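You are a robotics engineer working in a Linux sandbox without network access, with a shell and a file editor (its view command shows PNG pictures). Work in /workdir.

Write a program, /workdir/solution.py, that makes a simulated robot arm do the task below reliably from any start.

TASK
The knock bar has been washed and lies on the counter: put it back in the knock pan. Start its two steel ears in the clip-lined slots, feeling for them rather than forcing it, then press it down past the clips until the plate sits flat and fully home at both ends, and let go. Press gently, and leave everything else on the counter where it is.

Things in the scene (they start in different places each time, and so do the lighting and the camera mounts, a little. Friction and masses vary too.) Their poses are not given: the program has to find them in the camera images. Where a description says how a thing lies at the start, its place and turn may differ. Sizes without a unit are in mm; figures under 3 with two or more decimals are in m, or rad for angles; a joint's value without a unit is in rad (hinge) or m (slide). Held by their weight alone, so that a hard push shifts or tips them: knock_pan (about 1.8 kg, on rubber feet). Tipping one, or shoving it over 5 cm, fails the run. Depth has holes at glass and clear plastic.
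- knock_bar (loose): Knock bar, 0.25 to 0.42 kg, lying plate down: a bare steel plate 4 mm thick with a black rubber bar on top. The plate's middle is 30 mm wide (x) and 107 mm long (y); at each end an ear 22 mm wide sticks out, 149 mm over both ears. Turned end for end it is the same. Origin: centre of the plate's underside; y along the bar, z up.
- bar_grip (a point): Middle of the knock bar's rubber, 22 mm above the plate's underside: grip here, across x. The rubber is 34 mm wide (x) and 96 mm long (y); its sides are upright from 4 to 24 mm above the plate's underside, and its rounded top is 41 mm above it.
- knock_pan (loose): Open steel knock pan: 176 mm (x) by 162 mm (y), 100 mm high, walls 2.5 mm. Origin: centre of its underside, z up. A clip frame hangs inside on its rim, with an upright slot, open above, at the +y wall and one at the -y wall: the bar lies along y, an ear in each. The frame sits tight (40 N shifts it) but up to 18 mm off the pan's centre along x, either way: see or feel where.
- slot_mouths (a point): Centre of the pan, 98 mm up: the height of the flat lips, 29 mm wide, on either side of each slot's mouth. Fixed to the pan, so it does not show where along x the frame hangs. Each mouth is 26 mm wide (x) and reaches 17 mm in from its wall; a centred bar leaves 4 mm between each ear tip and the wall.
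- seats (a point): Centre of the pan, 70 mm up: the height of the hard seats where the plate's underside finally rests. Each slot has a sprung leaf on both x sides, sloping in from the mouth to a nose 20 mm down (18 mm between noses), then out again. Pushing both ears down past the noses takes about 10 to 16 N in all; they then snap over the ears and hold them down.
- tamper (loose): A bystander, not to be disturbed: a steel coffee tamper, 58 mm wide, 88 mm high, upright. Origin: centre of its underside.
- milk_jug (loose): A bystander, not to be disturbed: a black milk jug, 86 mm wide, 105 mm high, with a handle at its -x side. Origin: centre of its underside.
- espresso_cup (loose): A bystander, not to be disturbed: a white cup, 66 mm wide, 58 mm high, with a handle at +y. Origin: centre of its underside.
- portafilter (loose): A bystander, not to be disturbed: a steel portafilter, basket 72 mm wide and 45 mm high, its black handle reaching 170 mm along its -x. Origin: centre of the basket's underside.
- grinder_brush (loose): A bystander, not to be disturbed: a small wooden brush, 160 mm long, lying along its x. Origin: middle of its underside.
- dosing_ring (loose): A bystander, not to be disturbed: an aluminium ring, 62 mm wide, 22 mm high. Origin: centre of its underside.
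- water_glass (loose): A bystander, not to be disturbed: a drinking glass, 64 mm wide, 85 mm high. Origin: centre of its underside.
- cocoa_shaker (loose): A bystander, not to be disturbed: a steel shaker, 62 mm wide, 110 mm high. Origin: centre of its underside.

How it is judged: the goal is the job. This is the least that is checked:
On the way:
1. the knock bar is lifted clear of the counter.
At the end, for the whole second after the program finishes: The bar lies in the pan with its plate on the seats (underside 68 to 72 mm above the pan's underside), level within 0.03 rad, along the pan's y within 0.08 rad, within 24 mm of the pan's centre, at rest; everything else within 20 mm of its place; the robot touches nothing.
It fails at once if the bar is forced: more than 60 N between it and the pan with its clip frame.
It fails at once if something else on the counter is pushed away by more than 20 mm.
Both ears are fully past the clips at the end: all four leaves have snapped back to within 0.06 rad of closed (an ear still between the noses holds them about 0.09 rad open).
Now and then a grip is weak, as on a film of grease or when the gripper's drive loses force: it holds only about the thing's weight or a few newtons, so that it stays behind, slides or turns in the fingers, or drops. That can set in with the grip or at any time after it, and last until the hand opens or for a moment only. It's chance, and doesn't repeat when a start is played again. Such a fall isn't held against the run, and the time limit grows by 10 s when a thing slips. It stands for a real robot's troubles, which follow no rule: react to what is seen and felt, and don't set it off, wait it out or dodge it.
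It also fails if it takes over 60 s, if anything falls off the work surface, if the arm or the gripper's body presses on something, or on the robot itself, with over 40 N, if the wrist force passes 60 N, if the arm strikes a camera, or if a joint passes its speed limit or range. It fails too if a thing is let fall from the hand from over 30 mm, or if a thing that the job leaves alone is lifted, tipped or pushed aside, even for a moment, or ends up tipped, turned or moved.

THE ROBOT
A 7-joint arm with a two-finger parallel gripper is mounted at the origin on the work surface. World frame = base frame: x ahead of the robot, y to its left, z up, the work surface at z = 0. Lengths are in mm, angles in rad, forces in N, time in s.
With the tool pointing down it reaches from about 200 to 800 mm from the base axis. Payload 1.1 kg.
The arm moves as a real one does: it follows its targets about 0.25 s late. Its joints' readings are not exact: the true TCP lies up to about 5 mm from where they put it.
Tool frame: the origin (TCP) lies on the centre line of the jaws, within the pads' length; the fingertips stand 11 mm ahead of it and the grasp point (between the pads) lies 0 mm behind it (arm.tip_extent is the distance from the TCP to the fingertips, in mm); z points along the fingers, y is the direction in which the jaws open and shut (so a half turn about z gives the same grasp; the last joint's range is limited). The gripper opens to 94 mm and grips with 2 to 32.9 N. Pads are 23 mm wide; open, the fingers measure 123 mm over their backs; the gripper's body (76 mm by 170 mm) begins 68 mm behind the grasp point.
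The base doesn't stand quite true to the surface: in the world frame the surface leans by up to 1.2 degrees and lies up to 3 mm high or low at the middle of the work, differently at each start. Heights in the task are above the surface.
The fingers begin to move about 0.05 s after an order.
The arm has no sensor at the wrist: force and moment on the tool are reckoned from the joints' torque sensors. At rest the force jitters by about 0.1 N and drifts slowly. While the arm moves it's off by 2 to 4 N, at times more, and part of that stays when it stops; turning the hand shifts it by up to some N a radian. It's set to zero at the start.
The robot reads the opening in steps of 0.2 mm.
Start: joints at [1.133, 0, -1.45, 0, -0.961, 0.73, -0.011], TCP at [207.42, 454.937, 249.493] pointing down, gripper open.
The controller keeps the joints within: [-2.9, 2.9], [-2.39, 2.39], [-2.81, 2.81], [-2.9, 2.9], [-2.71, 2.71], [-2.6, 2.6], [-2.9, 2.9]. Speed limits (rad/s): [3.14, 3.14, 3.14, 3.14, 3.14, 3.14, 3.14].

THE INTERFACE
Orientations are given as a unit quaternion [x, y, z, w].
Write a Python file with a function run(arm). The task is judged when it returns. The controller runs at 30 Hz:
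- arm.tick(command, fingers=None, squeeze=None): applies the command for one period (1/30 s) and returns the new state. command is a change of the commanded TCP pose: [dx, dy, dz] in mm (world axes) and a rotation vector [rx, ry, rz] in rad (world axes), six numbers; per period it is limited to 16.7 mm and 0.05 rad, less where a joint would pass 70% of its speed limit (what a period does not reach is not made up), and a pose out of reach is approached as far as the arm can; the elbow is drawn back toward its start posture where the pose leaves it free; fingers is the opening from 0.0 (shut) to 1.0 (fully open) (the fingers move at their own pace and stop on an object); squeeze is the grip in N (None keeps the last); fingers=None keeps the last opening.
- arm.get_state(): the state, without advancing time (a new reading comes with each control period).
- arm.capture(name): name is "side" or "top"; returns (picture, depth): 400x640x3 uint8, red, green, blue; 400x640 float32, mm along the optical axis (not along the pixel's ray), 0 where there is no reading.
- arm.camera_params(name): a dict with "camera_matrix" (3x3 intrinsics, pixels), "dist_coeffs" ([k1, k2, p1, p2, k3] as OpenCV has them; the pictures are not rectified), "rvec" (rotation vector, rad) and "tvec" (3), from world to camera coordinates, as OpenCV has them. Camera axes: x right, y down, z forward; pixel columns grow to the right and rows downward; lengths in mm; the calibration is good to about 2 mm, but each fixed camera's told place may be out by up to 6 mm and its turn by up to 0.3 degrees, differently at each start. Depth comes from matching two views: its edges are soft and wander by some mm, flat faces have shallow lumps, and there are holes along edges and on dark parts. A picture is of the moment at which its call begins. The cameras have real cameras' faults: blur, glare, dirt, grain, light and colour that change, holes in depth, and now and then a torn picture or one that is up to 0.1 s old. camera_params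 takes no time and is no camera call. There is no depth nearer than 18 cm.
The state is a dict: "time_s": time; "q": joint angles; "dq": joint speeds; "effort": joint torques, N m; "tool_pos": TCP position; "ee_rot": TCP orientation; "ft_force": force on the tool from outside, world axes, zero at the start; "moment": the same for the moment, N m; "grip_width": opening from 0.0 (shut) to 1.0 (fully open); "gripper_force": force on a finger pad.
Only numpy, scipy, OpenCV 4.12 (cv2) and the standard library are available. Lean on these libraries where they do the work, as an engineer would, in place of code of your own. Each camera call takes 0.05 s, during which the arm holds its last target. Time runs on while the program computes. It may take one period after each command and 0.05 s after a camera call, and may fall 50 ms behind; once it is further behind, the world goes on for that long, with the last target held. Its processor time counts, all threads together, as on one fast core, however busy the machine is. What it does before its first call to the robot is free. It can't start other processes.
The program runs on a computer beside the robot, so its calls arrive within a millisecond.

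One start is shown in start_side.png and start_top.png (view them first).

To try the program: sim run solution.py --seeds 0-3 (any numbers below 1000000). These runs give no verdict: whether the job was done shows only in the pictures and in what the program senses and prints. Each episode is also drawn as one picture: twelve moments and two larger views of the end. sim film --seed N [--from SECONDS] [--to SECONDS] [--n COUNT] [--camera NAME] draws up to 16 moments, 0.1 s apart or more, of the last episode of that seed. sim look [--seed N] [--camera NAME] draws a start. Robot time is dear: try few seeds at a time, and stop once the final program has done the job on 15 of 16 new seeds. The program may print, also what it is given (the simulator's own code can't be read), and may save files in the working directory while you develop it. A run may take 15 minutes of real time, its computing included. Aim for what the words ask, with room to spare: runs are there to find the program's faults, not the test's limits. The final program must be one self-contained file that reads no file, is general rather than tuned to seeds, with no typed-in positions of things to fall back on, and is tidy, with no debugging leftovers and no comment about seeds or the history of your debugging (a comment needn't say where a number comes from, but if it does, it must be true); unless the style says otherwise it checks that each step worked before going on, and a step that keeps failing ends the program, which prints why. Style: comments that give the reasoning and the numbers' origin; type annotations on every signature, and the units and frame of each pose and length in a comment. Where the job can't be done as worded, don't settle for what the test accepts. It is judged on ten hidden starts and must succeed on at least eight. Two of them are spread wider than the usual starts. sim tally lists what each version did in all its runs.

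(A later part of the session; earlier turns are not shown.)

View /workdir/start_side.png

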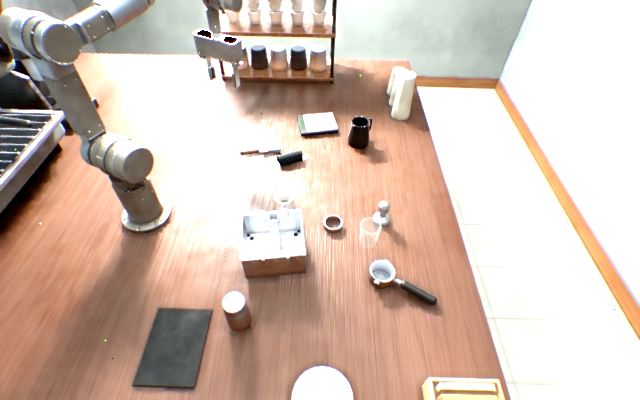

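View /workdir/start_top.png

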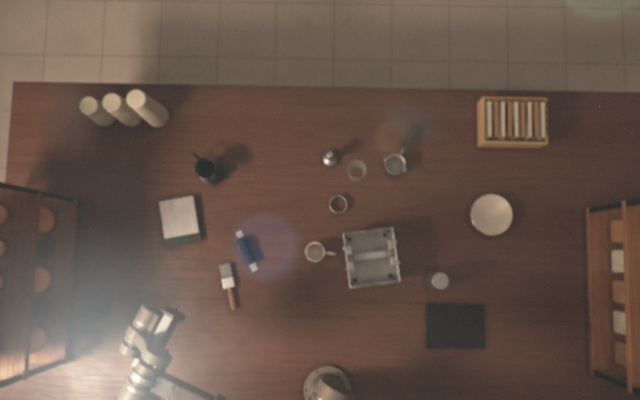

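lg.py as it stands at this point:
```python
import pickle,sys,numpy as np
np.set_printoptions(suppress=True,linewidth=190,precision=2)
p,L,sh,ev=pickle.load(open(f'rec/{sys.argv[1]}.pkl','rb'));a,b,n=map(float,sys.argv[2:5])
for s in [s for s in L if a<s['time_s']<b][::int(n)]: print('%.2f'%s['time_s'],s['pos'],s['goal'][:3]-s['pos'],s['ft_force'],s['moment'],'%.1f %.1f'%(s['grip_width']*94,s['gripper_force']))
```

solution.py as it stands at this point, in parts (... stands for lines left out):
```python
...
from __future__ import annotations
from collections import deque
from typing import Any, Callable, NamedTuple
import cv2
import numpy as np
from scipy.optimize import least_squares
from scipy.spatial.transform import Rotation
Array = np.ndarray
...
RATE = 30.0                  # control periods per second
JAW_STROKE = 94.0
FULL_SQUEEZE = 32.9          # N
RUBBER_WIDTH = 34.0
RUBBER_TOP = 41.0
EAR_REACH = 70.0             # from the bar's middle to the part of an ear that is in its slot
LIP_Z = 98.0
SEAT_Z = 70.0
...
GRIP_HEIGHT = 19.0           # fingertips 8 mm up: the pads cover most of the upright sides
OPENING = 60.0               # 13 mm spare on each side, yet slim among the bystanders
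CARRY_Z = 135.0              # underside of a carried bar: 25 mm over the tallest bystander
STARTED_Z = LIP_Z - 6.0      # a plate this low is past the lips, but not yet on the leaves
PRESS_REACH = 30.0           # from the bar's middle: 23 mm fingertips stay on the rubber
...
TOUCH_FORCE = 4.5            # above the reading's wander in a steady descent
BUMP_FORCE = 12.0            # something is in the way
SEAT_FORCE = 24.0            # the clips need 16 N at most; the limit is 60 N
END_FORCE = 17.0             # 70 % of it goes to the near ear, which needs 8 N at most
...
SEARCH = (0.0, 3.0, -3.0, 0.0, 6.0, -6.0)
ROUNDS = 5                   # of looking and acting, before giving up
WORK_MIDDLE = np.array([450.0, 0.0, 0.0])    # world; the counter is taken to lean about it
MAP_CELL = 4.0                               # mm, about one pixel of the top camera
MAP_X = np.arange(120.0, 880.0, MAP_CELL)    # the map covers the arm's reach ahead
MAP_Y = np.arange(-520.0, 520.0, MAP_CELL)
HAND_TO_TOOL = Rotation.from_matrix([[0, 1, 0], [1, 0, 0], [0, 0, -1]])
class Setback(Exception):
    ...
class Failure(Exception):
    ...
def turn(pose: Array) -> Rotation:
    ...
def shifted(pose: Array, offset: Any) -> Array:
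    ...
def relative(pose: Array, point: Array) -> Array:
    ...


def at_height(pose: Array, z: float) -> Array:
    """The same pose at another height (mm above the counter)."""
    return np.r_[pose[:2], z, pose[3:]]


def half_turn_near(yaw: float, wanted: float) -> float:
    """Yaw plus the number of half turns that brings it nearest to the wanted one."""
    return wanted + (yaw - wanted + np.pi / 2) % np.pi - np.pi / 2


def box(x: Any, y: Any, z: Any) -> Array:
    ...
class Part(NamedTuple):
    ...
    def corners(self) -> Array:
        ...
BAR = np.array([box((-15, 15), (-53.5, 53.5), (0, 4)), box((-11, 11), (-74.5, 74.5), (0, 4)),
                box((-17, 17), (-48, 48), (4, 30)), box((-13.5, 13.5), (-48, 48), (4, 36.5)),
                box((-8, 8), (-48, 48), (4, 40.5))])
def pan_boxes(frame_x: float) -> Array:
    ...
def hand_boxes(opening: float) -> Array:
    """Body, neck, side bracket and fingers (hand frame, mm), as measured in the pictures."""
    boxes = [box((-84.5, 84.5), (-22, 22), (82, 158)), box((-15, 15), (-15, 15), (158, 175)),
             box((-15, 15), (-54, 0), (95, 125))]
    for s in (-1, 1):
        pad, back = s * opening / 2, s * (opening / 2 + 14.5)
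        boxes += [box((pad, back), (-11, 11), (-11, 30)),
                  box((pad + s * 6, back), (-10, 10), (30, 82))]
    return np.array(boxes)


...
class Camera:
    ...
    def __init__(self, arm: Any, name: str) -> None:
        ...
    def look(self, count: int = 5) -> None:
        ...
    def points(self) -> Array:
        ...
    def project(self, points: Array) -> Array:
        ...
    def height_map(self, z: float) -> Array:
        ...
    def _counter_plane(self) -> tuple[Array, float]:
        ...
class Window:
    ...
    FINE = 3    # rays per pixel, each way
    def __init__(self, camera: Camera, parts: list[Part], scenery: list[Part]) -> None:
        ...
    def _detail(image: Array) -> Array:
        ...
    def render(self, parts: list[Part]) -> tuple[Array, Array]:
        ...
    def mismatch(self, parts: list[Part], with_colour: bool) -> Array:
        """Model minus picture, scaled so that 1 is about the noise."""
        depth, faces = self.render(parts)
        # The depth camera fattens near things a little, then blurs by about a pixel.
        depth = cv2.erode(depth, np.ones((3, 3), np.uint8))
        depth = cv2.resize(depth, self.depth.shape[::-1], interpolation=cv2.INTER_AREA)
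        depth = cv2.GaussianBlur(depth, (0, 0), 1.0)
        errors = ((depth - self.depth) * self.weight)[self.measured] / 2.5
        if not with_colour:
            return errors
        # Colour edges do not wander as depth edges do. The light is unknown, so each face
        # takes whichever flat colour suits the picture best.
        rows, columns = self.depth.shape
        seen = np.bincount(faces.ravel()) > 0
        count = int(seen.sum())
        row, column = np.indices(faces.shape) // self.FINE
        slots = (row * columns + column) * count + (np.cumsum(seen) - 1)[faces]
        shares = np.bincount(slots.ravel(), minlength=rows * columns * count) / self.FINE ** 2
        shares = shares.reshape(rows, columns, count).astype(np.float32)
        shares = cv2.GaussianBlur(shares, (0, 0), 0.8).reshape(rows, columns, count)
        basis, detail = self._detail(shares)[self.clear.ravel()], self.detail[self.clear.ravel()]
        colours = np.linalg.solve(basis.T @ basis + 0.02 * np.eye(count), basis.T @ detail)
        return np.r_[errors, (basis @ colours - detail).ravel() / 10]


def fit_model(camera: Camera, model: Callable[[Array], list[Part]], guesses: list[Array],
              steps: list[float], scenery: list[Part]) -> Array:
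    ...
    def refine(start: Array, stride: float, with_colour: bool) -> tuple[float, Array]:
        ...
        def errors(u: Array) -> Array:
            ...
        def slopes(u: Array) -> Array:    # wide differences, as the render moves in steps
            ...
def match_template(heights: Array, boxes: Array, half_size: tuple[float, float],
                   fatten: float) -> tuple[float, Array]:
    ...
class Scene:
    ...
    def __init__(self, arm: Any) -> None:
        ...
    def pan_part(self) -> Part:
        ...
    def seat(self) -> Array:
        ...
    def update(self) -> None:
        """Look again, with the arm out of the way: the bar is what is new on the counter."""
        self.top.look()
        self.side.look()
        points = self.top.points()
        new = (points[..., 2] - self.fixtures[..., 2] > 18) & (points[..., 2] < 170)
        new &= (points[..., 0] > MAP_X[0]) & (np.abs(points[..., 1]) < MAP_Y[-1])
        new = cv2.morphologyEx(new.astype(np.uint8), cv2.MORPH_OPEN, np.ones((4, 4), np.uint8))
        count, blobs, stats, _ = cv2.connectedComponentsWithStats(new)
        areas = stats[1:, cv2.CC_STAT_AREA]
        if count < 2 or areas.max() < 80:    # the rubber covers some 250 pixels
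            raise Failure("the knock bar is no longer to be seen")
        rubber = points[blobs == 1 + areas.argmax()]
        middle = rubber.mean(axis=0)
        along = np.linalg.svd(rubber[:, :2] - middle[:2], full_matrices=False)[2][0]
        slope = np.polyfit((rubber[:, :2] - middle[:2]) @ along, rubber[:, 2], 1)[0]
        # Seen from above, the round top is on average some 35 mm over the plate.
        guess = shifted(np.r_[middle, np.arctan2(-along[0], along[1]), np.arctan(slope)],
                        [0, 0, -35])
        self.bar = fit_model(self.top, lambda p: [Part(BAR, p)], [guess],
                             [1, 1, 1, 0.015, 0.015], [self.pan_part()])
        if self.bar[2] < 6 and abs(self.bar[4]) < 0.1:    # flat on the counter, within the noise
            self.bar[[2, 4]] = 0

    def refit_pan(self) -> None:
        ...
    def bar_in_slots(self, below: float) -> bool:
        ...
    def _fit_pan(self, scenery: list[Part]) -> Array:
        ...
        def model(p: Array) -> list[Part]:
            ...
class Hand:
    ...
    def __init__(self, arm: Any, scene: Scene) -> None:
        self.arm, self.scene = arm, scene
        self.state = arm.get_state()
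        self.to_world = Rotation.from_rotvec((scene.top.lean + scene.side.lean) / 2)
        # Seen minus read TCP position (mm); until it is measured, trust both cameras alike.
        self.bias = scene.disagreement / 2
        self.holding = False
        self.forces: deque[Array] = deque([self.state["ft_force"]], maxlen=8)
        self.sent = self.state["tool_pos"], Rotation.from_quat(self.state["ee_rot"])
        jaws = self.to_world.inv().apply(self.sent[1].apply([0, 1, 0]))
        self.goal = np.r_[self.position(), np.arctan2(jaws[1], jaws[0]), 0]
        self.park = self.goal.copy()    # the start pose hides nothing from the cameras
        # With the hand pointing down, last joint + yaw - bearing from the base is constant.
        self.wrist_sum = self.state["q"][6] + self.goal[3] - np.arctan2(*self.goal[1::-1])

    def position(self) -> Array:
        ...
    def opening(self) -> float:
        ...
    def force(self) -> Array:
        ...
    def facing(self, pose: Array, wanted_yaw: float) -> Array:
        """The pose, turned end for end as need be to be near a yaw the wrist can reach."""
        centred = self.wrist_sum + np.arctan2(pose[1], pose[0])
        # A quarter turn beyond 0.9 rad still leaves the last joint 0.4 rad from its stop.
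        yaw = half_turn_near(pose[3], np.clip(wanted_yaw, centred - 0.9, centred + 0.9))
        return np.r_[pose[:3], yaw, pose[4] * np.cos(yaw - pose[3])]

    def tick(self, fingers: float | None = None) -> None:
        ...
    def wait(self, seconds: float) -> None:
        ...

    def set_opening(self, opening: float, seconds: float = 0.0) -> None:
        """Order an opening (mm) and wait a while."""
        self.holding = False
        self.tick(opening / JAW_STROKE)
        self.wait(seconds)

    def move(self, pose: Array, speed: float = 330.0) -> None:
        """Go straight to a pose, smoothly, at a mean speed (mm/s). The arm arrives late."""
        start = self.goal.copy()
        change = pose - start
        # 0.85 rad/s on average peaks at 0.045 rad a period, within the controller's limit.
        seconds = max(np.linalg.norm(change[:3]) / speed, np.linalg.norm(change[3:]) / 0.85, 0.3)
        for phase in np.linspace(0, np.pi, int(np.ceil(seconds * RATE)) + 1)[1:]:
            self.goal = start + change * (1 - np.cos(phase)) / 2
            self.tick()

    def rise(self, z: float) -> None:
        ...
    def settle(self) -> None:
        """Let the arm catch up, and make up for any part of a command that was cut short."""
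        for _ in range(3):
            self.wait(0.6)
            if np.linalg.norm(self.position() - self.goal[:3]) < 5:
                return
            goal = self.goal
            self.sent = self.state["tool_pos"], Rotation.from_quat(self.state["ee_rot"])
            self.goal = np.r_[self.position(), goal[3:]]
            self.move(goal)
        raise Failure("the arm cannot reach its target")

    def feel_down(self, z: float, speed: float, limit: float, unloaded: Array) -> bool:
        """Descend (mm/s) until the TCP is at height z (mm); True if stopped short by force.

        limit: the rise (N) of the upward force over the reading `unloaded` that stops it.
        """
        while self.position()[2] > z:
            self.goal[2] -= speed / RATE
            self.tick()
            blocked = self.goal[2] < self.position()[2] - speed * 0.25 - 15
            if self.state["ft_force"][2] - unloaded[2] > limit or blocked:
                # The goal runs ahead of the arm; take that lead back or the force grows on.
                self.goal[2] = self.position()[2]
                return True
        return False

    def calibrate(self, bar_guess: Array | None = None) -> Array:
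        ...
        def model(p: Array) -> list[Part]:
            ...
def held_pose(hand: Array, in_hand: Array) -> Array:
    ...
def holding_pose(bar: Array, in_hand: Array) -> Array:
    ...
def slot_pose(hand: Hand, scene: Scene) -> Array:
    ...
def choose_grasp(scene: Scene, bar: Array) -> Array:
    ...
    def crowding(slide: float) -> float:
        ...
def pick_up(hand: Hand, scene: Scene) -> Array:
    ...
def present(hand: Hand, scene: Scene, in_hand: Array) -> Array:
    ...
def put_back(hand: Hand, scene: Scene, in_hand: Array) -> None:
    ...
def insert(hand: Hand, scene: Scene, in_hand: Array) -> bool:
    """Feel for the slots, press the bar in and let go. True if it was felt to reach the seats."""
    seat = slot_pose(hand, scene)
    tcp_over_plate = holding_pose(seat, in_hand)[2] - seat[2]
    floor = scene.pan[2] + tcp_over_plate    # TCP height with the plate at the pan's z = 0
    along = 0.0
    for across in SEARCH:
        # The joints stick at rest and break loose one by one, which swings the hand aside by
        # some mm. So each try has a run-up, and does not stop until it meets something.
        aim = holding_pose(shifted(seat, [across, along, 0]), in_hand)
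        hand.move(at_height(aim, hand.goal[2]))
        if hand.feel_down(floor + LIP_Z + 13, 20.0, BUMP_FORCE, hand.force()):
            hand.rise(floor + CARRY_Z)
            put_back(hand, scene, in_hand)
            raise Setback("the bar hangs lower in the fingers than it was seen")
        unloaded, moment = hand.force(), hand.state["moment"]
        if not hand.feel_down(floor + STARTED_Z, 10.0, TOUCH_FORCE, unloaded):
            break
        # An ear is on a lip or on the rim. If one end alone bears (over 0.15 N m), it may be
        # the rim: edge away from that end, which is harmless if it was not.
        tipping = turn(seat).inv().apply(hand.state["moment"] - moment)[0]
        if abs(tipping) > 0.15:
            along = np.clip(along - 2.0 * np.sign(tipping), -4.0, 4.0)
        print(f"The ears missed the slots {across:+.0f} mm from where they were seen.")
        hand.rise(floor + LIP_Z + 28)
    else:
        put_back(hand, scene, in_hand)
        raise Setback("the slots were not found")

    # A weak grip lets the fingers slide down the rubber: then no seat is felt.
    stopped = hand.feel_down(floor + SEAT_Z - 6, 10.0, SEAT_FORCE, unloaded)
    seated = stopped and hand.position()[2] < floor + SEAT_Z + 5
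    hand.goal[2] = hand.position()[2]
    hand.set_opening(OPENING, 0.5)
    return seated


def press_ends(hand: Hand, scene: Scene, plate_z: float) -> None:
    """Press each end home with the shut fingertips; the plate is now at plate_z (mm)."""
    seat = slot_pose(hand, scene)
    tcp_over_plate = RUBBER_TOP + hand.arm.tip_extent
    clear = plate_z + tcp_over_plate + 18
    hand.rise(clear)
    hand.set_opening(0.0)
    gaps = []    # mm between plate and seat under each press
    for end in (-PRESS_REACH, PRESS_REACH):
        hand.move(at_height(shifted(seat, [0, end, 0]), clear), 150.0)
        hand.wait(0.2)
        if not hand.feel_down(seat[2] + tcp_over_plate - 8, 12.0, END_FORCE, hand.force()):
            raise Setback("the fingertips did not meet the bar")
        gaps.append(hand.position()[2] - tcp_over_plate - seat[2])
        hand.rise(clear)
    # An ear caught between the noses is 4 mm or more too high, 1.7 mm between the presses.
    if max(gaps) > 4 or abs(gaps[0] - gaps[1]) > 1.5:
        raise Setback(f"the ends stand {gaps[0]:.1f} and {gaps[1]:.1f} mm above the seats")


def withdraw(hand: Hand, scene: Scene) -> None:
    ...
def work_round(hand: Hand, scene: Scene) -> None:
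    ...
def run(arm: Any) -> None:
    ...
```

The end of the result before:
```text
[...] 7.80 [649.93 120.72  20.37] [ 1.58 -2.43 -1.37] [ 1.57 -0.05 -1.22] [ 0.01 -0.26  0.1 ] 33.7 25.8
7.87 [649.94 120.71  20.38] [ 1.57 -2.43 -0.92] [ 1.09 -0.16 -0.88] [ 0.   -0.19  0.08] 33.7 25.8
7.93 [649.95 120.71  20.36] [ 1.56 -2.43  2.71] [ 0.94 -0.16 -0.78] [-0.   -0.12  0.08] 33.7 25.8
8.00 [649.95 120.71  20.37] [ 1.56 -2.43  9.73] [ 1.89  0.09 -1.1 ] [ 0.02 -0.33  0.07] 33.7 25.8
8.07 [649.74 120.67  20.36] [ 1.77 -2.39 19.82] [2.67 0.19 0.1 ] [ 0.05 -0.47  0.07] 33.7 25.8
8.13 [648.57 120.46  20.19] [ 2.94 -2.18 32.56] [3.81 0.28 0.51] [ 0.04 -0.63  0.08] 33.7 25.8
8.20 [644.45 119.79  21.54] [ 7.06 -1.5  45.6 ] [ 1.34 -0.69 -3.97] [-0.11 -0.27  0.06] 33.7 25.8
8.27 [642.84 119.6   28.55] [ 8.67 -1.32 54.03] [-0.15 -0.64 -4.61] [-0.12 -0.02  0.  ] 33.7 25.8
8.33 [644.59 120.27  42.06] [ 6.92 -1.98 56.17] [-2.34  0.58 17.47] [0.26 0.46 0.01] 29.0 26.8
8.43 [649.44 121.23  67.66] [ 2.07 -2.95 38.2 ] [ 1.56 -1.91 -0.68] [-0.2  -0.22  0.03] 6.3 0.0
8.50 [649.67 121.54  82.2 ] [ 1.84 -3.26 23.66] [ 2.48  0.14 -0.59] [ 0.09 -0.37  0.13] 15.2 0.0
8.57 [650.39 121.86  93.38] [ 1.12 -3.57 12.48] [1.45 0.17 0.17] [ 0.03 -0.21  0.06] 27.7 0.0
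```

```bash
cd /workdir; cat > rp.py <<'E'
import solution as S,pickle,glob,time,numpy as np,cv2
from solution import *
np.set_printoptions(suppress=True,linewidth=170,precision=2)
class Replay:
    tip_extent=11.
    def __init__(s,f):
        s.p,s.log,s.shots,s.ev=pickle.load(open(f,'rb'));s.cur={'top':0,'side':1};s.st=s.log[0]
    def camera_params(s,n):return s.p[n+'_p']
    def capture(s,n):
        x=s.shots[s.cur[n]];assert x[0]==n;return x[1],x[2].astype(np.float32)/20
    def get_state(s):return s.st
    def tick(s,*a,**k):return s.st
E
cat > t7.py <<'E'
from rp import *
V=[]
for f in sorted(glob.glob('rec/*.pkl')):
    a=Replay(f);sc=Scene(a);h=Hand(a,sc)
    for i,goal,bias,r in a.ev:
        a.cur['side']=i;h.state=a.shots[i][3];h.bias=bias;sc.side.look();pose=np.r_[h.position(),goal[3:]]
        import copy;c=copy.copy(sc.side)
        V.append((c,pose,h.opening(),r,sc.pan_part()))
pickle.dump([(dict(c.__dict__,arm=None),*r) for c,*r in V],open('/tmp/V.pkl','wb'))
rows=[]
for c,pose,op,r,pan in V:
    parts=[Part(hand_boxes(op),pose)]+([Part(BAR,held_pose(pose,r))] if len(r) else [])
    w=Window(c,parts,[pan]);d,fa=w.render(parts);H,W=w.depth.shape
    im=c.picture[w.origin[1]:w.origin[1]+H,w.origin[0]:w.origin[0]+W][...,::-1].astype(np.uint8)
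    big=cv2.resize(im,None,fx=6,fy=6,interpolation=cv2.INTER_CUBIC);fa=cv2.resize(fa.astype(np.uint8),None,fx=2,fy=2,interpolation=0)
    e=(fa!=np.roll(fa,1,0))|(fa!=np.roll(fa,1,1));big[e&(fa<45)]=(0,0,255)
    dd=cv2.GaussianBlur(cv2.resize(cv2.erode(d,np.ones((3,3))),(W,H),interpolation=cv2.INTER_AREA),(0,0),1)
    res=cv2.applyColorMap(np.clip(128+np.nan_to_num(dd-w.depth)*10,0,255).astype(np.uint8),cv2.COLORMAP_JET);res[~w.measured]=0
    if len(r):rows.append(np.hstack([cv2.resize(big,(480,600),interpolation=cv2.INTER_AREA),cv2.resize(res,(480,600),interpolation=0)]))
cv2.imwrite('pics/a.png',np.vstack([np.hstack(rows[:2]),np.hstack(rows[2:4])]))
E
OMP_NUM_THREADS=1 python3 t7.py
```

View /workdir/pics/a.png

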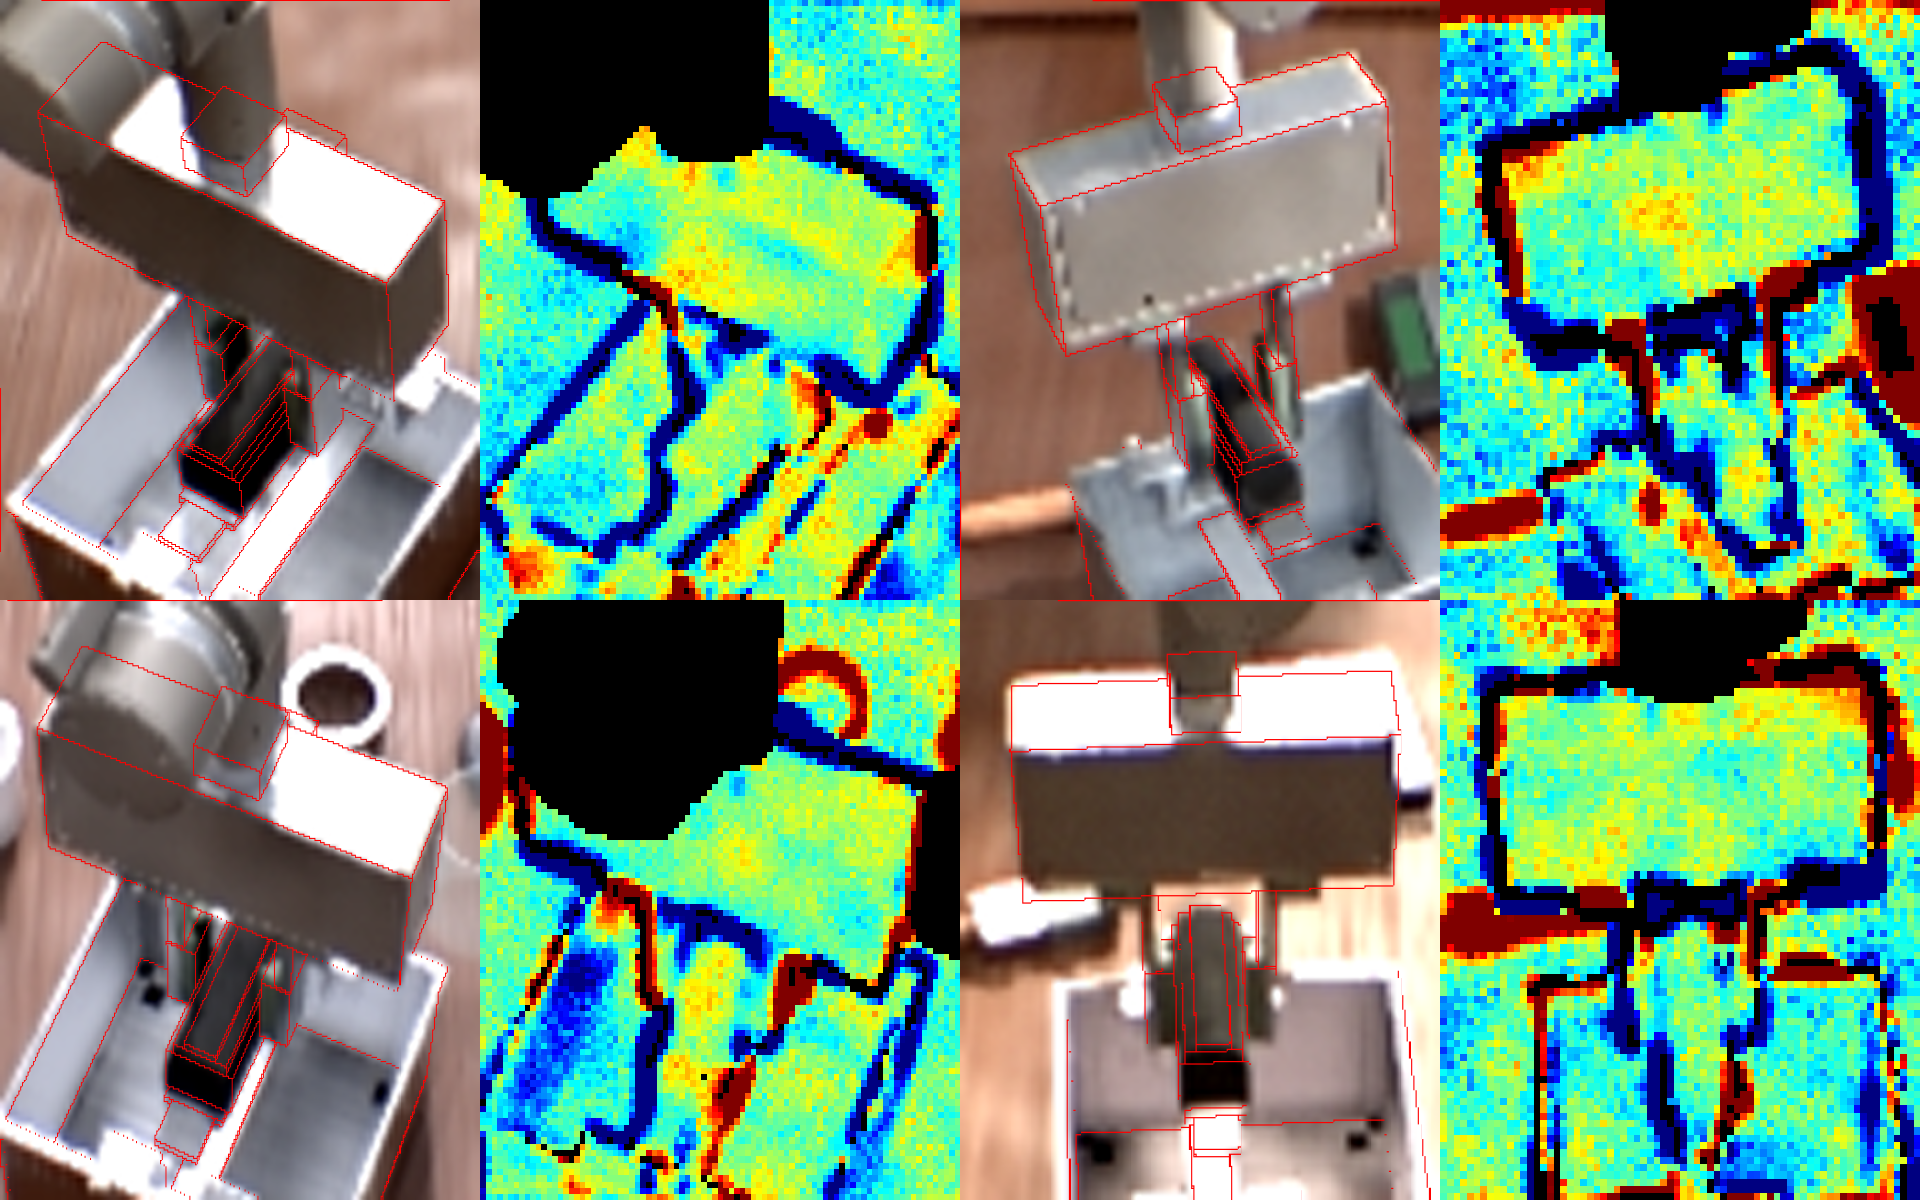

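```bash
cd /workdir; cat > t8.py <<'E'
import sys,re
src=open('solution.py').read()
er,top,bot,car=sys.argv[1:5]
src=src.replace("cv2.erode(depth, np.ones((3, 3), np.uint8))",f"cv2.erode(depth, np.ones(({er}, {er}), np.uint8))").replace("(82, 158)",f"({bot}, {top})")
if car=='1': src=src.replace("(30, 82))]","(30, 68)), box((pad+s*6,back+s*14),(-14,14),(68,82))]")
import types;m=types.ModuleType('solution');sys.modules['solution']=m;exec(src,m.__dict__)
from rp import *
out=''
for f,tp,th in(('11261',37.7,30.5),('13030',25.6,19.0),('23932',25.1,18.3),('4952',23.7,16.8)):
    a=Replay(f'rec/{f}.pkl');sc=Scene(a);h=Hand(a,sc);zs=[]
    for i,goal,bias,r in a.ev[-2:]:
        a.cur['side']=i;a.st=a.shots[i][3];h.state=a.st;h.bias=bias;h.goal=goal.copy();r=h.calibrate(r if len(r) else None);zs.append(h.bias[2])
    def z(t):
        h.state=max([s for s in a.log if abs(s['time_s']-t)<.1],key=lambda s:s['ft_force'][2]);return h.position()[2]-sc.seat()[2]
    out+=f"{sys.argv[1:]} {f} panz {sc.pan[2]:.1f} biasz {np.array(zs)} inhand {r} tipgap {z(tp)-52:.1f} plategap {z(th)+r[1]:.1f} slotxy {relative(slot_pose(h,sc),h.position())[:2]+[0,r[0]]}\n"
print(out)
E
export OMP_NUM_THREADS=1; for a in "3 158 82 0" "1 158 82 0" "1 160 82 1" "3 160 84 1"; do python3 t8.py $a & done; wait
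```

```text
['1', '158', '82', '0'] 11261 panz -1.5 biasz [-1.91 -3.33] inhand [  2.8  -23.17   0.04] tipgap 0.6 plategap -1.5 slotxy [-0.55  1.73]
['1', '158', '82', '0'] 13030 panz 0.4 biasz [-3.23  2.04] inhand [ -3.35 -26.63   0.02] tipgap 3.2 plategap -0.9 slotxy [-2.86 -2.38]
['1', '158', '82', '0'] 23932 panz 0.1 biasz [4.33 4.45] inhand [ -0.97 -26.75   0.02] tipgap 2.6 plategap -0.7 slotxy [-0.64  2.83]
['1', '158', '82', '0'] 4952 panz 0.2 biasz [9.41 6.26] inhand [  1.42 -19.82   0.02] tipgap 1.6 plategap 0.2 slotxy [ 0.47 -1.79]

['1', '160', '82', '1'] 11261 panz -1.5 biasz [-3.95 -5.04] inhand [  3.19 -22.23   0.06] tipgap -1.1 plategap -2.3 slotxy [-0.48  1.98]
['1', '160', '82', '1'] 13030 panz 0.4 biasz [-4.63  1.01] inhand [ -3.31 -25.43   0.01] tipgap 2.2 plategap -0.7 slotxy [-2.98 -2.86]
['1', '160', '82', '1'] 23932 panz 0.1 biasz [0.52 2.72] inhand [ -0.72 -25.23   0.02] tipgap 0.9 plategap -0.9 slotxy [-0.52  2.8 ]
['1', '160', '82', '1'] 4952 panz 0.2 biasz [7.53 5.68] inhand [  1.64 -19.31   0.02] tipgap 1.0 plategap 0.1 slotxy [ 0.5  -1.85]

['3', '160', '84', '1'] 11261 panz -3.5 biasz [-5.14 -6.5 ] inhand [  2.72 -21.3    0.03] tipgap -0.6 plategap -0.8 slotxy [-0.63  1.56]
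['3', '160', '84', '1'] 13030 panz -2.4 biasz [-5.86 -0.63] inhand [ -3.88 -26.17   0.03] tipgap 3.4 plategap -0.3 slotxy [-2.48 -2.9 ]
['3', '160', '84', '1'] 23932 panz -1.9 biasz [0.98 1.78] inhand [ -1.95 -24.74   0.02] tipgap 2.0 plategap 0.7 slotxy [-1.14  1.71]
['3', '160', '84', '1'] 4952 panz -2.2 biasz [6.52 4.34] inhand [  1.16 -19.57   0.02] tipgap 2.0 plategap 0.9 slotxy [ 0.3  -2.24]

['3', '158', '82', '0'] 11261 panz -3.5 biasz [-3.26 -4.8 ] inhand [  3.02 -23.49   0.05] tipgap 1.1 plategap -1.3 slotxy [-0.56  1.85]
['3', '158', '82', '0'] 13030 panz -2.4 biasz [-3.97  0.89] inhand [ -3.98 -27.29   0.04] tipgap 4.9 plategap 0.1 slotxy [-2.29 -2.58]
['3', '158', '82', '0'] 23932 panz -1.9 biasz [1.32 3.34] inhand [ -1.28 -27.17   0.04] tipgap 3.6 plategap -0.2 slotxy [-1.03  2.48]
['3', '158', '82', '0'] 4952 panz -2.2 biasz [8.63 5.63] inhand [  0.86 -20.96   0.02] tipgap 3.3 plategap 0.8 slotxy [ 0.39 -2.48]
```

```bash
cd /workdir; cat > ed.py <<'E'
s=open('solution.py').read()
def R(a,b):
    global s
    assert s.count(a)==1,a
    s=s.replace(a,b)
R('''        # The depth camera fattens near things a little, then blurs by about a pixel.
        depth = cv2.erode(depth, np.ones((3, 3), np.uint8))
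''','')
R("        depth = cv2.GaussianBlur(depth, (0, 0), 1.0)\n","        depth = cv2.GaussianBlur(depth, (0, 0), 1.0)    # depth edges are a pixel or so soft\n")
R("(82, 158)), box((-15, 15), (-15, 15), (158, 175))","(82, 160)), box((-15, 15), (-15, 15), (160, 175))")
R("box((pad + s * 6, back), (-10, 10), (30, 82))]","box((pad + s * 6, back), (-10, 10), (30, 68)),\n                  box((pad + s * 6, back + s * 14), (-14, 14), (68, 82))]")
R("np.ones((4, 4), np.uint8)","np.ones((5, 5), np.uint8)")
R("speed: float = 330.0","speed: float = 280.0")
R('''        # 0.85 rad/s on average peaks at 0.045 rad a period, within the controller's limit.
        seconds = max(np.linalg.norm(change[:3]) / speed, np.linalg.norm(change[3:]) / 0.85, 0.3)
''','''        wrist_turn = change[3] - (bearing(pose) - bearing(start))
        # The peak is 1.57 times the mean: 280 mm/s, 0.85 rad/s and 1.1 rad/s at the last joint
        # stay under the controller's limits, beyond which it would drop part of a command.
        seconds = max(np.linalg.norm(change[:3]) / speed, np.linalg.norm(change[3:]) / 0.85,
                      abs(wrist_turn) / 1.1, 0.3)
''')
R("- np.arctan2(*self.goal[1::-1])","- bearing(self.goal)")
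R("self.wrist_sum + np.arctan2(pose[1], pose[0])","self.wrist_sum + bearing(pose)")
R('''def half_turn_near(''','''def bearing(pose: Array) -> float:
    """The direction (rad) in which a pose lies from the arm's base."""
    return float(np.arctan2(pose[1], pose[0]))


def half_turn_near(''')
R("self.goal[:3]) < 5:","self.goal[:3]) < 3.5:")
R('''    def feel_down(''','''    def trim(self) -> None:
        """In a steady descent, with all joints sliding, cancel any sideways error."""
        error = np.r_[self.position()[:2] - self.goal[:2], 0]
        self.sent = self.sent[0] + np.clip(error, -3.5, 3.5), self.sent[1]

    def feel_down(''')
R('''        unloaded, moment = hand''','''        hand.trim()
        unloaded, moment = hand''')
R("hand.rise(floor + LIP_Z + 28)","hand.rise(floor + CARRY_Z)")
R("max(gaps) > 4 or","max(gaps) > 5 or")
open('solution.py','w').write(s)
E
python3 ed.py; cat solution.py devtail.py > dev.py; sim run dev.py --seeds 4-9
```

```text
seed 4: ran (31.77 s, 2.94 s of it while the program computed)
  peaks (forces smoothed over 0.04 s; joint_speed as a share of its limit): {'wrist_N': 21.18, 'joint_speed': 0.37}
  printed:
          pan [ 652.94 -180.19    0.28   -0.42    0.  ] 0.6 [2.89 0.47 0.  ]
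      4.5 cal bias [-3.05 -2.66 -2.9 ] inhand []
     11.4 cal bias [-3.76 -3.14 -4.28] inhand [  1.24 -20.82   0.07]
     18.2 feel True 24.0 rel seat [-0.16 -0.15 19.1 ] dF [-2.34  0.29 24.23]
     21.9 feel True 17.0 rel seat [ -0.83 -30.23  52.45] dF [-4.67  1.22 17.06]
     25.4 feel True 17.0 rel seat [-1.35 30.09 52.49] dF [-4.61  0.78 17.75]
          seen bar [ 652.9  -180.88   70.29   -0.42    0.02] rel seat [-0.33 -0.64  0.01] dyaw -0.000
    The knock bar is home.
    rec 3219
seed 5: ran (30.01 s, 2.14 s of it while the program computed)
  peaks (forces smoothed over 0.04 s; joint_speed as a share of its limit): {'wrist_N': 22.15, 'joint_speed': 0.47}
  printed:
          pan [565.87 148.73   0.38  -0.22   0.  ] 18.7 [-2.5  -1.64  0.  ]
      4.4 cal bias [-2.32 -3.67  0.84] inhand []
     10.6 cal bias [-1.58 -4.82  1.32] inhand [  0.98 -21.96   0.04]
     17.5 feel True 24.0 rel seat [-0.3  -0.94 20.42] dF [-8.55 -1.96 24.34]
     21.3 feel True 17.0 rel seat [ -0.5  -30.4   51.95] dF [-2.96 -3.33 17.39]
     24.7 feel True 17.0 rel seat [-0.92 29.94 51.92] dF [-6.17 -4.53 18.2 ]
          seen bar [584.88 145.47  68.93   2.95   0.  ] rel seat [ 0.61  0.91 -1.45] dyaw 0.028
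    The knock bar is home.
    rec 3647
seed 6: ran (31.14 s, 2.38 s of it while the program computed)
  peaks (forces smoothed over 0.04 s; joint_speed as a share of its limit): {'wrist_N': 23.21, 'joint_speed': 0.56}
  printed:
          pan [603.27 -86.01   0.44  -0.13   0.  ] -14.6 [4.86 7.23 0.  ]
      4.7 cal bias [ 3.46  0.06 -4.1 ] inhand []
     11.1 cal bias [ 1.87  0.67 -3.86] inhand [  0.14 -20.21  -0.  ]
     17.9 feel True 24.0 rel seat [ 0.58  0.26 19.43] dF [-7.92  2.93 24.05]
     21.8 feel True 17.0 rel seat [ -0.4  -30.31  51.08] dF [-4.83  0.38 17.84]
     25.2 feel True 17.0 rel seat [-0.4  30.17 50.93] dF [-4.1  -0.85 17.3 ]
          seen bar [589.71 -81.89  67.88   2.99  -0.07] rel seat [ 0.57  2.32 -2.56] dyaw -0.020
    The knock bar is home.
    rec 28277
seed 7: ran (30.3 s, 2.0 s of it while the program computed)
  peaks (forces smoothed over 0.04 s; joint_speed as a share of its limit): {'wrist_N': 23.41, 'joint_speed': 0.36}
  printed:
          pan [462.62 135.09  -0.24  -0.28   0.  ] -0.2 [-5.01  1.59  0.  ]
      4.7 cal bias [-4.86 -1.66  0.45] inhand []
     11.7 cal bias [-3.21 -2.94  0.08] inhand [ -1.57 -22.05   0.04]
     18.5 feel True 24.0 rel seat [-0.48  2.49 20.44] dF [-5.69 -1.23 25.23]
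     22.2 feel True 17.0 rel seat [ -0.65 -30.4   52.57] dF [-3.79 -1.36 17.89]
     25.4 feel True 17.0 rel seat [-0.48 29.78 52.61] dF [-3.33 -2.65 17.77]
          seen bar [462.98 134.86  71.07   2.85  -0.04] rel seat [ 0.62 -0.12  1.31] dyaw -0.017
    The knock bar is home.
    rec 9517
seed 8: ran (30.29 s, 2.09 s of it while the program computed)
  peaks (forces smoothed over 0.04 s; joint_speed as a share of its limit): {'wrist_N': 24.56, 'joint_speed': 0.48}
  printed:
          pan [ 526.69 -109.81   -0.04    0.29    0.  ] -0.4 [-2.36 -5.41  0.  ]
      4.3 cal bias [ -0.86 -10.5   -0.74] inhand []
     10.5 cal bias [-2.2  -9.9  -1.38] inhand [  0.33 -18.78   0.01]
     17.1 feel True 24.0 rel seat [-0.68 -0.2  19.1 ] dF [-6.96  0.91 24.84]
     20.9 feel True 17.0 rel seat [ -0.56 -29.84  50.94] dF [-5.79  2.07 17.31]
     24.4 feel True 17.0 rel seat [-0.55 30.56 50.84] dF [-4.19  1.62 17.7 ]
          seen bar [ 526.27 -109.68   71.48    0.3     0.01] rel seat [0.07 0.24 1.52] dyaw 0.010
    The knock bar is home.
    rec 37341
seed 9: ran (31.43 s, 1.83 s of it while the program computed)
  peaks (forces smoothed over 0.04 s; joint_speed as a share of its limit): {'wrist_N': 20.9, 'joint_speed': 0.44}
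  printed:
          pan [618.58 158.6    0.35   0.28   0.  ] -2.4 [-13.41   0.01   0.  ]
      5.0 cal bias [-5.64 -0.12 -2.73] inhand []
     12.2 cal bias [-4.7  -1.16 -1.57] inhand [ -2.3  -22.14   0.02]
     18.7 feel True 24.0 rel seat [-0.39  2.45 20.95] dF [-7.99 -0.59 24.46]
     22.6 feel True 17.0 rel seat [ -1.17 -30.02  50.77] dF [-4.13  0.46 17.98]
     26.1 feel True 17.0 rel seat [-1.12 30.35 50.88] dF [-4.37 -0.26 17.68]
          seen bar [615.97 157.22  68.36  -2.86  -0.01] rel seat [-0.53 -0.61 -1.99] dyaw -0.001
    The knock bar is home.
    rec 6874
seed 4 drawn, picture: /workdir/pics/film_16_4.png
seed 5 drawn, picture: /workdir/pics/film_16_5.png
seed 6 drawn, picture: /workdir/pics/film_16_6.png
seed 7 drawn, picture: /workdir/pics/film_16_7.png
seed 8 drawn, picture: /workdir/pics/film_16_8.png
seed 9 drawn, picture: /workdir/pics/film_16_9.png
6 run
```

View /workdir/pics/film_16_6.png

```bash
cd /workdir; sim tally; python3 lg.py 28277 14.5 19.5 3
```

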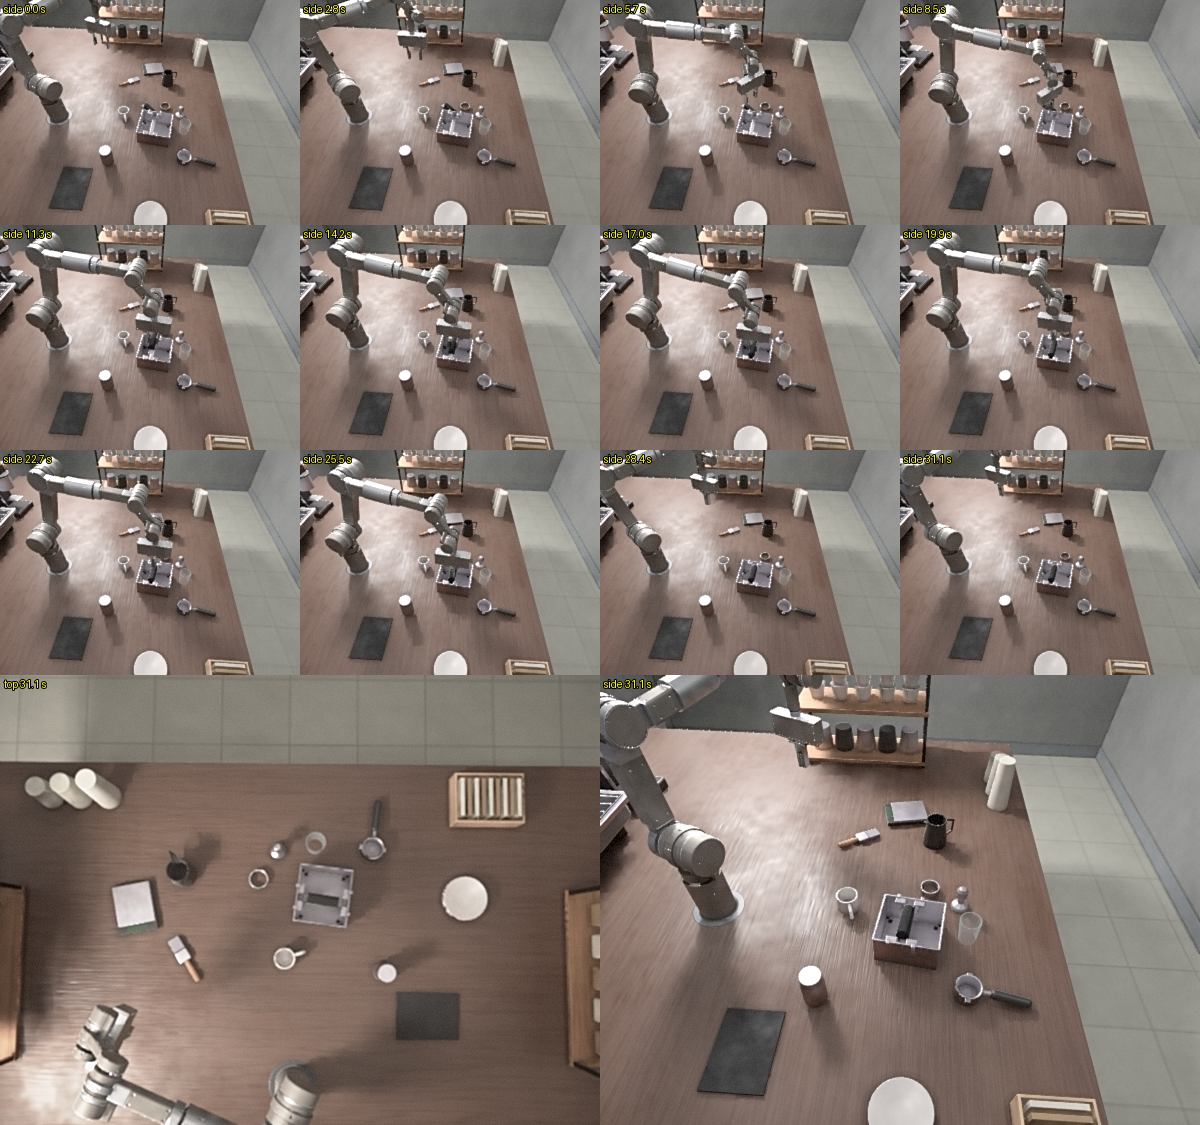

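```text
version 1, grab.py: 4 runs, on seeds 0-3; peak wrist force 0 N, highest fall 0 mm, largest shift of a thing to be left alone 0 mm
version 2, e1.py: 2 runs, on seeds 0-1; peak wrist force 19 N, highest fall 0 mm, largest shift of a thing to be left alone 0 mm
version 3, dev.py: 4 runs, on seeds 0-3; peak wrist force 24 N, highest fall 0 mm, largest shift of a thing to be left alone 0 mm
version 4, dev.py: 6 runs, on seeds 4-9; peak wrist force 25 N, highest fall 0 mm, largest shift of a thing to be left alone 0 mm
The program as it stands hasn't run.
14.51 [588.77 -84.44 118.77] [ 0.09  0.48 -3.2 ] [-1.84  0.2  -2.21] [0.08 0.31 0.22] 33.7 32.8
14.61 [588.77 -84.44 117.76] [ 0.09  0.48 -3.19] [-2.57  0.16 -1.42] [0.18 0.52 0.31] 33.7 32.8
14.71 [588.77 -84.43 116.77] [ 0.09  0.47 -3.2 ] [-1.78 -0.34 -1.46] [0.07 0.38 0.26] 33.7 32.8
14.81 [588.77 -84.43 115.76] [ 0.09  0.47 -3.19] [-1.49 -0.6  -1.13] [0.1  0.4  0.27] 33.7 32.8
14.91 [588.77 -84.44 114.77] [ 0.09  0.48 -3.2 ] [-1.79  0.28 -0.79] [0.27 0.51 0.2 ] 33.7 32.8
15.01 [588.77 -84.43 113.77] [ 0.09  0.47 -3.2 ] [-1.45  0.06 -1.29] [0.17 0.38 0.18] 33.7 32.8
15.11 [588.76 -84.41 112.76] [ 0.1   0.45 -3.19] [-1.6   0.16 -1.38] [0.15 0.37 0.18] 33.7 32.8
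15.21 [588.81 -84.43 111.77] [ 0.05  0.47 -3.2 ] [-1.19 -0.34 -0.9 ] [0.19 0.36 0.21] 33.7 32.8
15.31 [588.87 -84.44 110.83] [-0.02  0.48 -3.26] [-0.8  -0.51 -0.86] [0.11 0.28 0.22] 33.7 32.8
15.41 [588.9  -84.44 109.96] [-0.04  0.49 -3.39] [-0.41  0.28 -0.09] [0.21 0.24 0.17] 33.7 32.8
15.51 [588.91 -84.45 109.13] [-0.05  0.49 -3.56] [-1.01  0.19  0.6 ] [0.24 0.34 0.36] 33.7 32.8
15.61 [588.92 -84.44 108.27] [-0.06  0.48 -3.7 ] [-1.5   0.27  1.33] [0.23 0.39 0.53] 33.7 32.8
15.71 [588.94 -84.43 107.4 ] [-0.08  0.47 -3.83] [-1.54  1.07  2.56] [0.36 0.41 0.55] 33.7 32.8
15.81 [588.98 -84.44 106.49] [-0.12  0.48 -3.92] [-1.34  1.33  2.64] [0.31 0.29 0.63] 33.7 32.8
15.91 [588.99 -84.45 105.4 ] [-0.14  0.49 -3.83] [-0.79  1.19  2.39] [0.22 0.19 0.65] 33.7 32.8
16.01 [588.98 -84.44 104.17] [-0.12  0.48 -3.6 ] [-0.94  0.44  2.07] [0.1  0.17 0.76] 33.7 32.8
16.11 [588.91 -84.42 103.03] [-0.05  0.46 -3.46] [-1.92  0.81  3.03] [0.2  0.39 0.81] 33.7 32.8
16.21 [588.91 -84.43 102.09] [-0.05  0.47 -3.52] [-2.29  0.36  4.02] [0.13 0.5  0.82] 33.7 32.8
16.31 [588.91 -84.43 101.19] [-0.05  0.47 -3.61] [-2.87  0.15  4.77] [0.09 0.58 0.8 ] 33.7 32.8
16.41 [588.97 -84.43 100.22] [-0.12  0.47 -3.65] [-2.75  0.1   5.05] [0.13 0.56 0.72] 33.7 32.8
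16.51 [589.01 -84.44  99.14] [-0.15  0.48 -3.57] [-2.08  0.03  4.93] [0.15 0.46 0.62] 33.7 32.8
16.61 [589.   -84.43  97.96] [-0.14  0.47 -3.39] [-1.8   0.17  4.29] [0.06 0.32 0.54] 33.7 32.8
16.71 [589.11 -84.45  97.38] [-0.25  0.49 -3.81] [-1.68  0.11  7.36] [0.09 0.39 0.48] 33.7 32.8
16.81 [589.14 -84.46  96.7 ] [-0.28  0.5  -4.13] [-2.44 -0.86  5.13] [-0.03  0.47  0.6 ] 33.7 32.8
16.91 [588.96 -84.43  94.76] [-0.1   0.47 -3.19] [-1.2  -0.35  2.57] [-0.06  0.22  0.54] 33.7 32.8
17.01 [588.85 -84.42  93.23] [ 0.01  0.46 -2.66] [-0.74 -1.61 -1.68] [-0.08  0.07  0.53] 33.7 32.8
17.11 [588.11 -84.28  90.35] [ 0.74  0.32 -0.78] [ 0.96 -0.02 -5.19] [ 0.09 -0.23  0.31] 33.7 32.8
17.21 [587.94 -84.25  90.06] [ 0.92  0.29 -1.49] [-0.94  1.15 -0.62] [0.17 0.11 0.08] 33.7 32.8
17.31 [587.94 -84.23  90.05] [ 0.92  0.27 -2.48] [-1.38  1.25 -0.2 ] [0.18 0.24 0.06] 33.7 32.8
17.41 [588.02 -84.25  90.06] [ 0.84  0.29 -3.49] [-2.69  1.52  0.66] [ 0.25  0.52 -0.02] 33.7 32.8
17.51 [588.03 -84.25  89.99] [ 0.83  0.29 -4.42] [-4.26  1.72  7.01] [ 0.3   0.86 -0.05] 33.7 32.9
17.61 [588.04 -84.26  89.97] [ 0.82  0.3  -5.4 ] [-5.43  1.9  10.27] [ 0.32  1.05 -0.05] 33.7 32.9
17.71 [588.05 -84.26  89.94] [ 0.81  0.3  -6.37] [-6.39  2.16 13.43] [ 0.35  1.26 -0.05] 33.7 32.9
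17.81 [588.22 -84.29  89.91] [ 0.64  0.33 -7.34] [-7.53  2.13 16.59] [ 0.35  1.49 -0.01] 33.7 32.8
17.91 [588.23 -84.3   89.89] [ 0.62  0.34 -8.32] [-8.82  2.52 19.96] [ 0.4   1.75 -0.02] 33.7 32.9
18.01 [588.58 -84.37  89.51] [0.28 0.41 0.36] [-4.59  0.81  5.1 ] [0.13 0.89 0.03] 34.5 2.0
18.11 [590.56 -84.66  86.33] [-1.7   0.7   3.54] [-1.91  0.55 -1.01] [0.02 0.2  0.15] 49.4 0.0
18.21 [589.78 -84.54  86.32] [-0.92  0.58  3.55] [-1.21  1.36  0.54] [ 0.28  0.24 -0.02] 58.7 0.0
18.31 [588.94 -84.41  86.32] [-0.08  0.45  3.55] [-1.57  1.02  1.43] [0.31 0.41 0.07] 59.8 0.0
18.41 [587.8  -84.24  86.2 ] [1.06 0.28 3.67] [-1.24  1.32  1.37] [ 0.37  0.33 -0.04] 59.9 0.0
18.51 [586.94 -84.11  86.08] [1.92 0.15 4.8 ] [-1.36  0.79  0.9 ] [0.24 0.31 0.06] 60.1 0.0
18.61 [586.76 -84.07  86.51] [ 2.09  0.11 18.01] [-1.63  0.9   0.85] [0.22 0.34 0.08] 60.1 0.0
18.71 [586.7  -84.07  89.61] [ 2.16  0.11 35.73] [-0.63  0.14 -0.66] [0.01 0.1  0.08] 60.1 0.0
18.81 [586.99 -84.13 101.06] [ 1.87  0.17 37.92] [-2.13 -0.94 -0.82] [-0.16  0.26  0.36] 60.1 0.0
18.91 [588.77 -84.44 118.61] [ 0.09  0.48 21.39] [-0.68  0.48 -0.72] [-0.08 -0.05  0.04] 60.1 0.0
19.01 [590.13 -84.67 132.3 ] [-1.27  0.71  7.7 ] [-2.38 -0.03  0.48] [-0.05  0.31  0.33] 60.1 0.0
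19.11 [589.72 -84.61 137.87] [-0.74  1.54  2.13] [-0.86  0.82  0.1 ] [0.09 0.1  0.  ] 59.1 0.0
19.21 [588.94 -84.15 139.19] [ 1.53 12.42  0.81] [-0.23  1.38 -0.08] [ 0.19 -0.01 -0.17] 44.4 0.0
19.31 [589.01 -81.11 139.62] [ 3.3  23.28  0.38] [0.03 0.95 0.83] [ 0.3   0.08 -0.2 ] 24.6 0.0
19.41 [590.12 -73.04 140.03] [ 2.64 18.68 -0.03] [-0.91 -0.4   1.39] [0.13 0.28 0.14] 5.5 0.0
```

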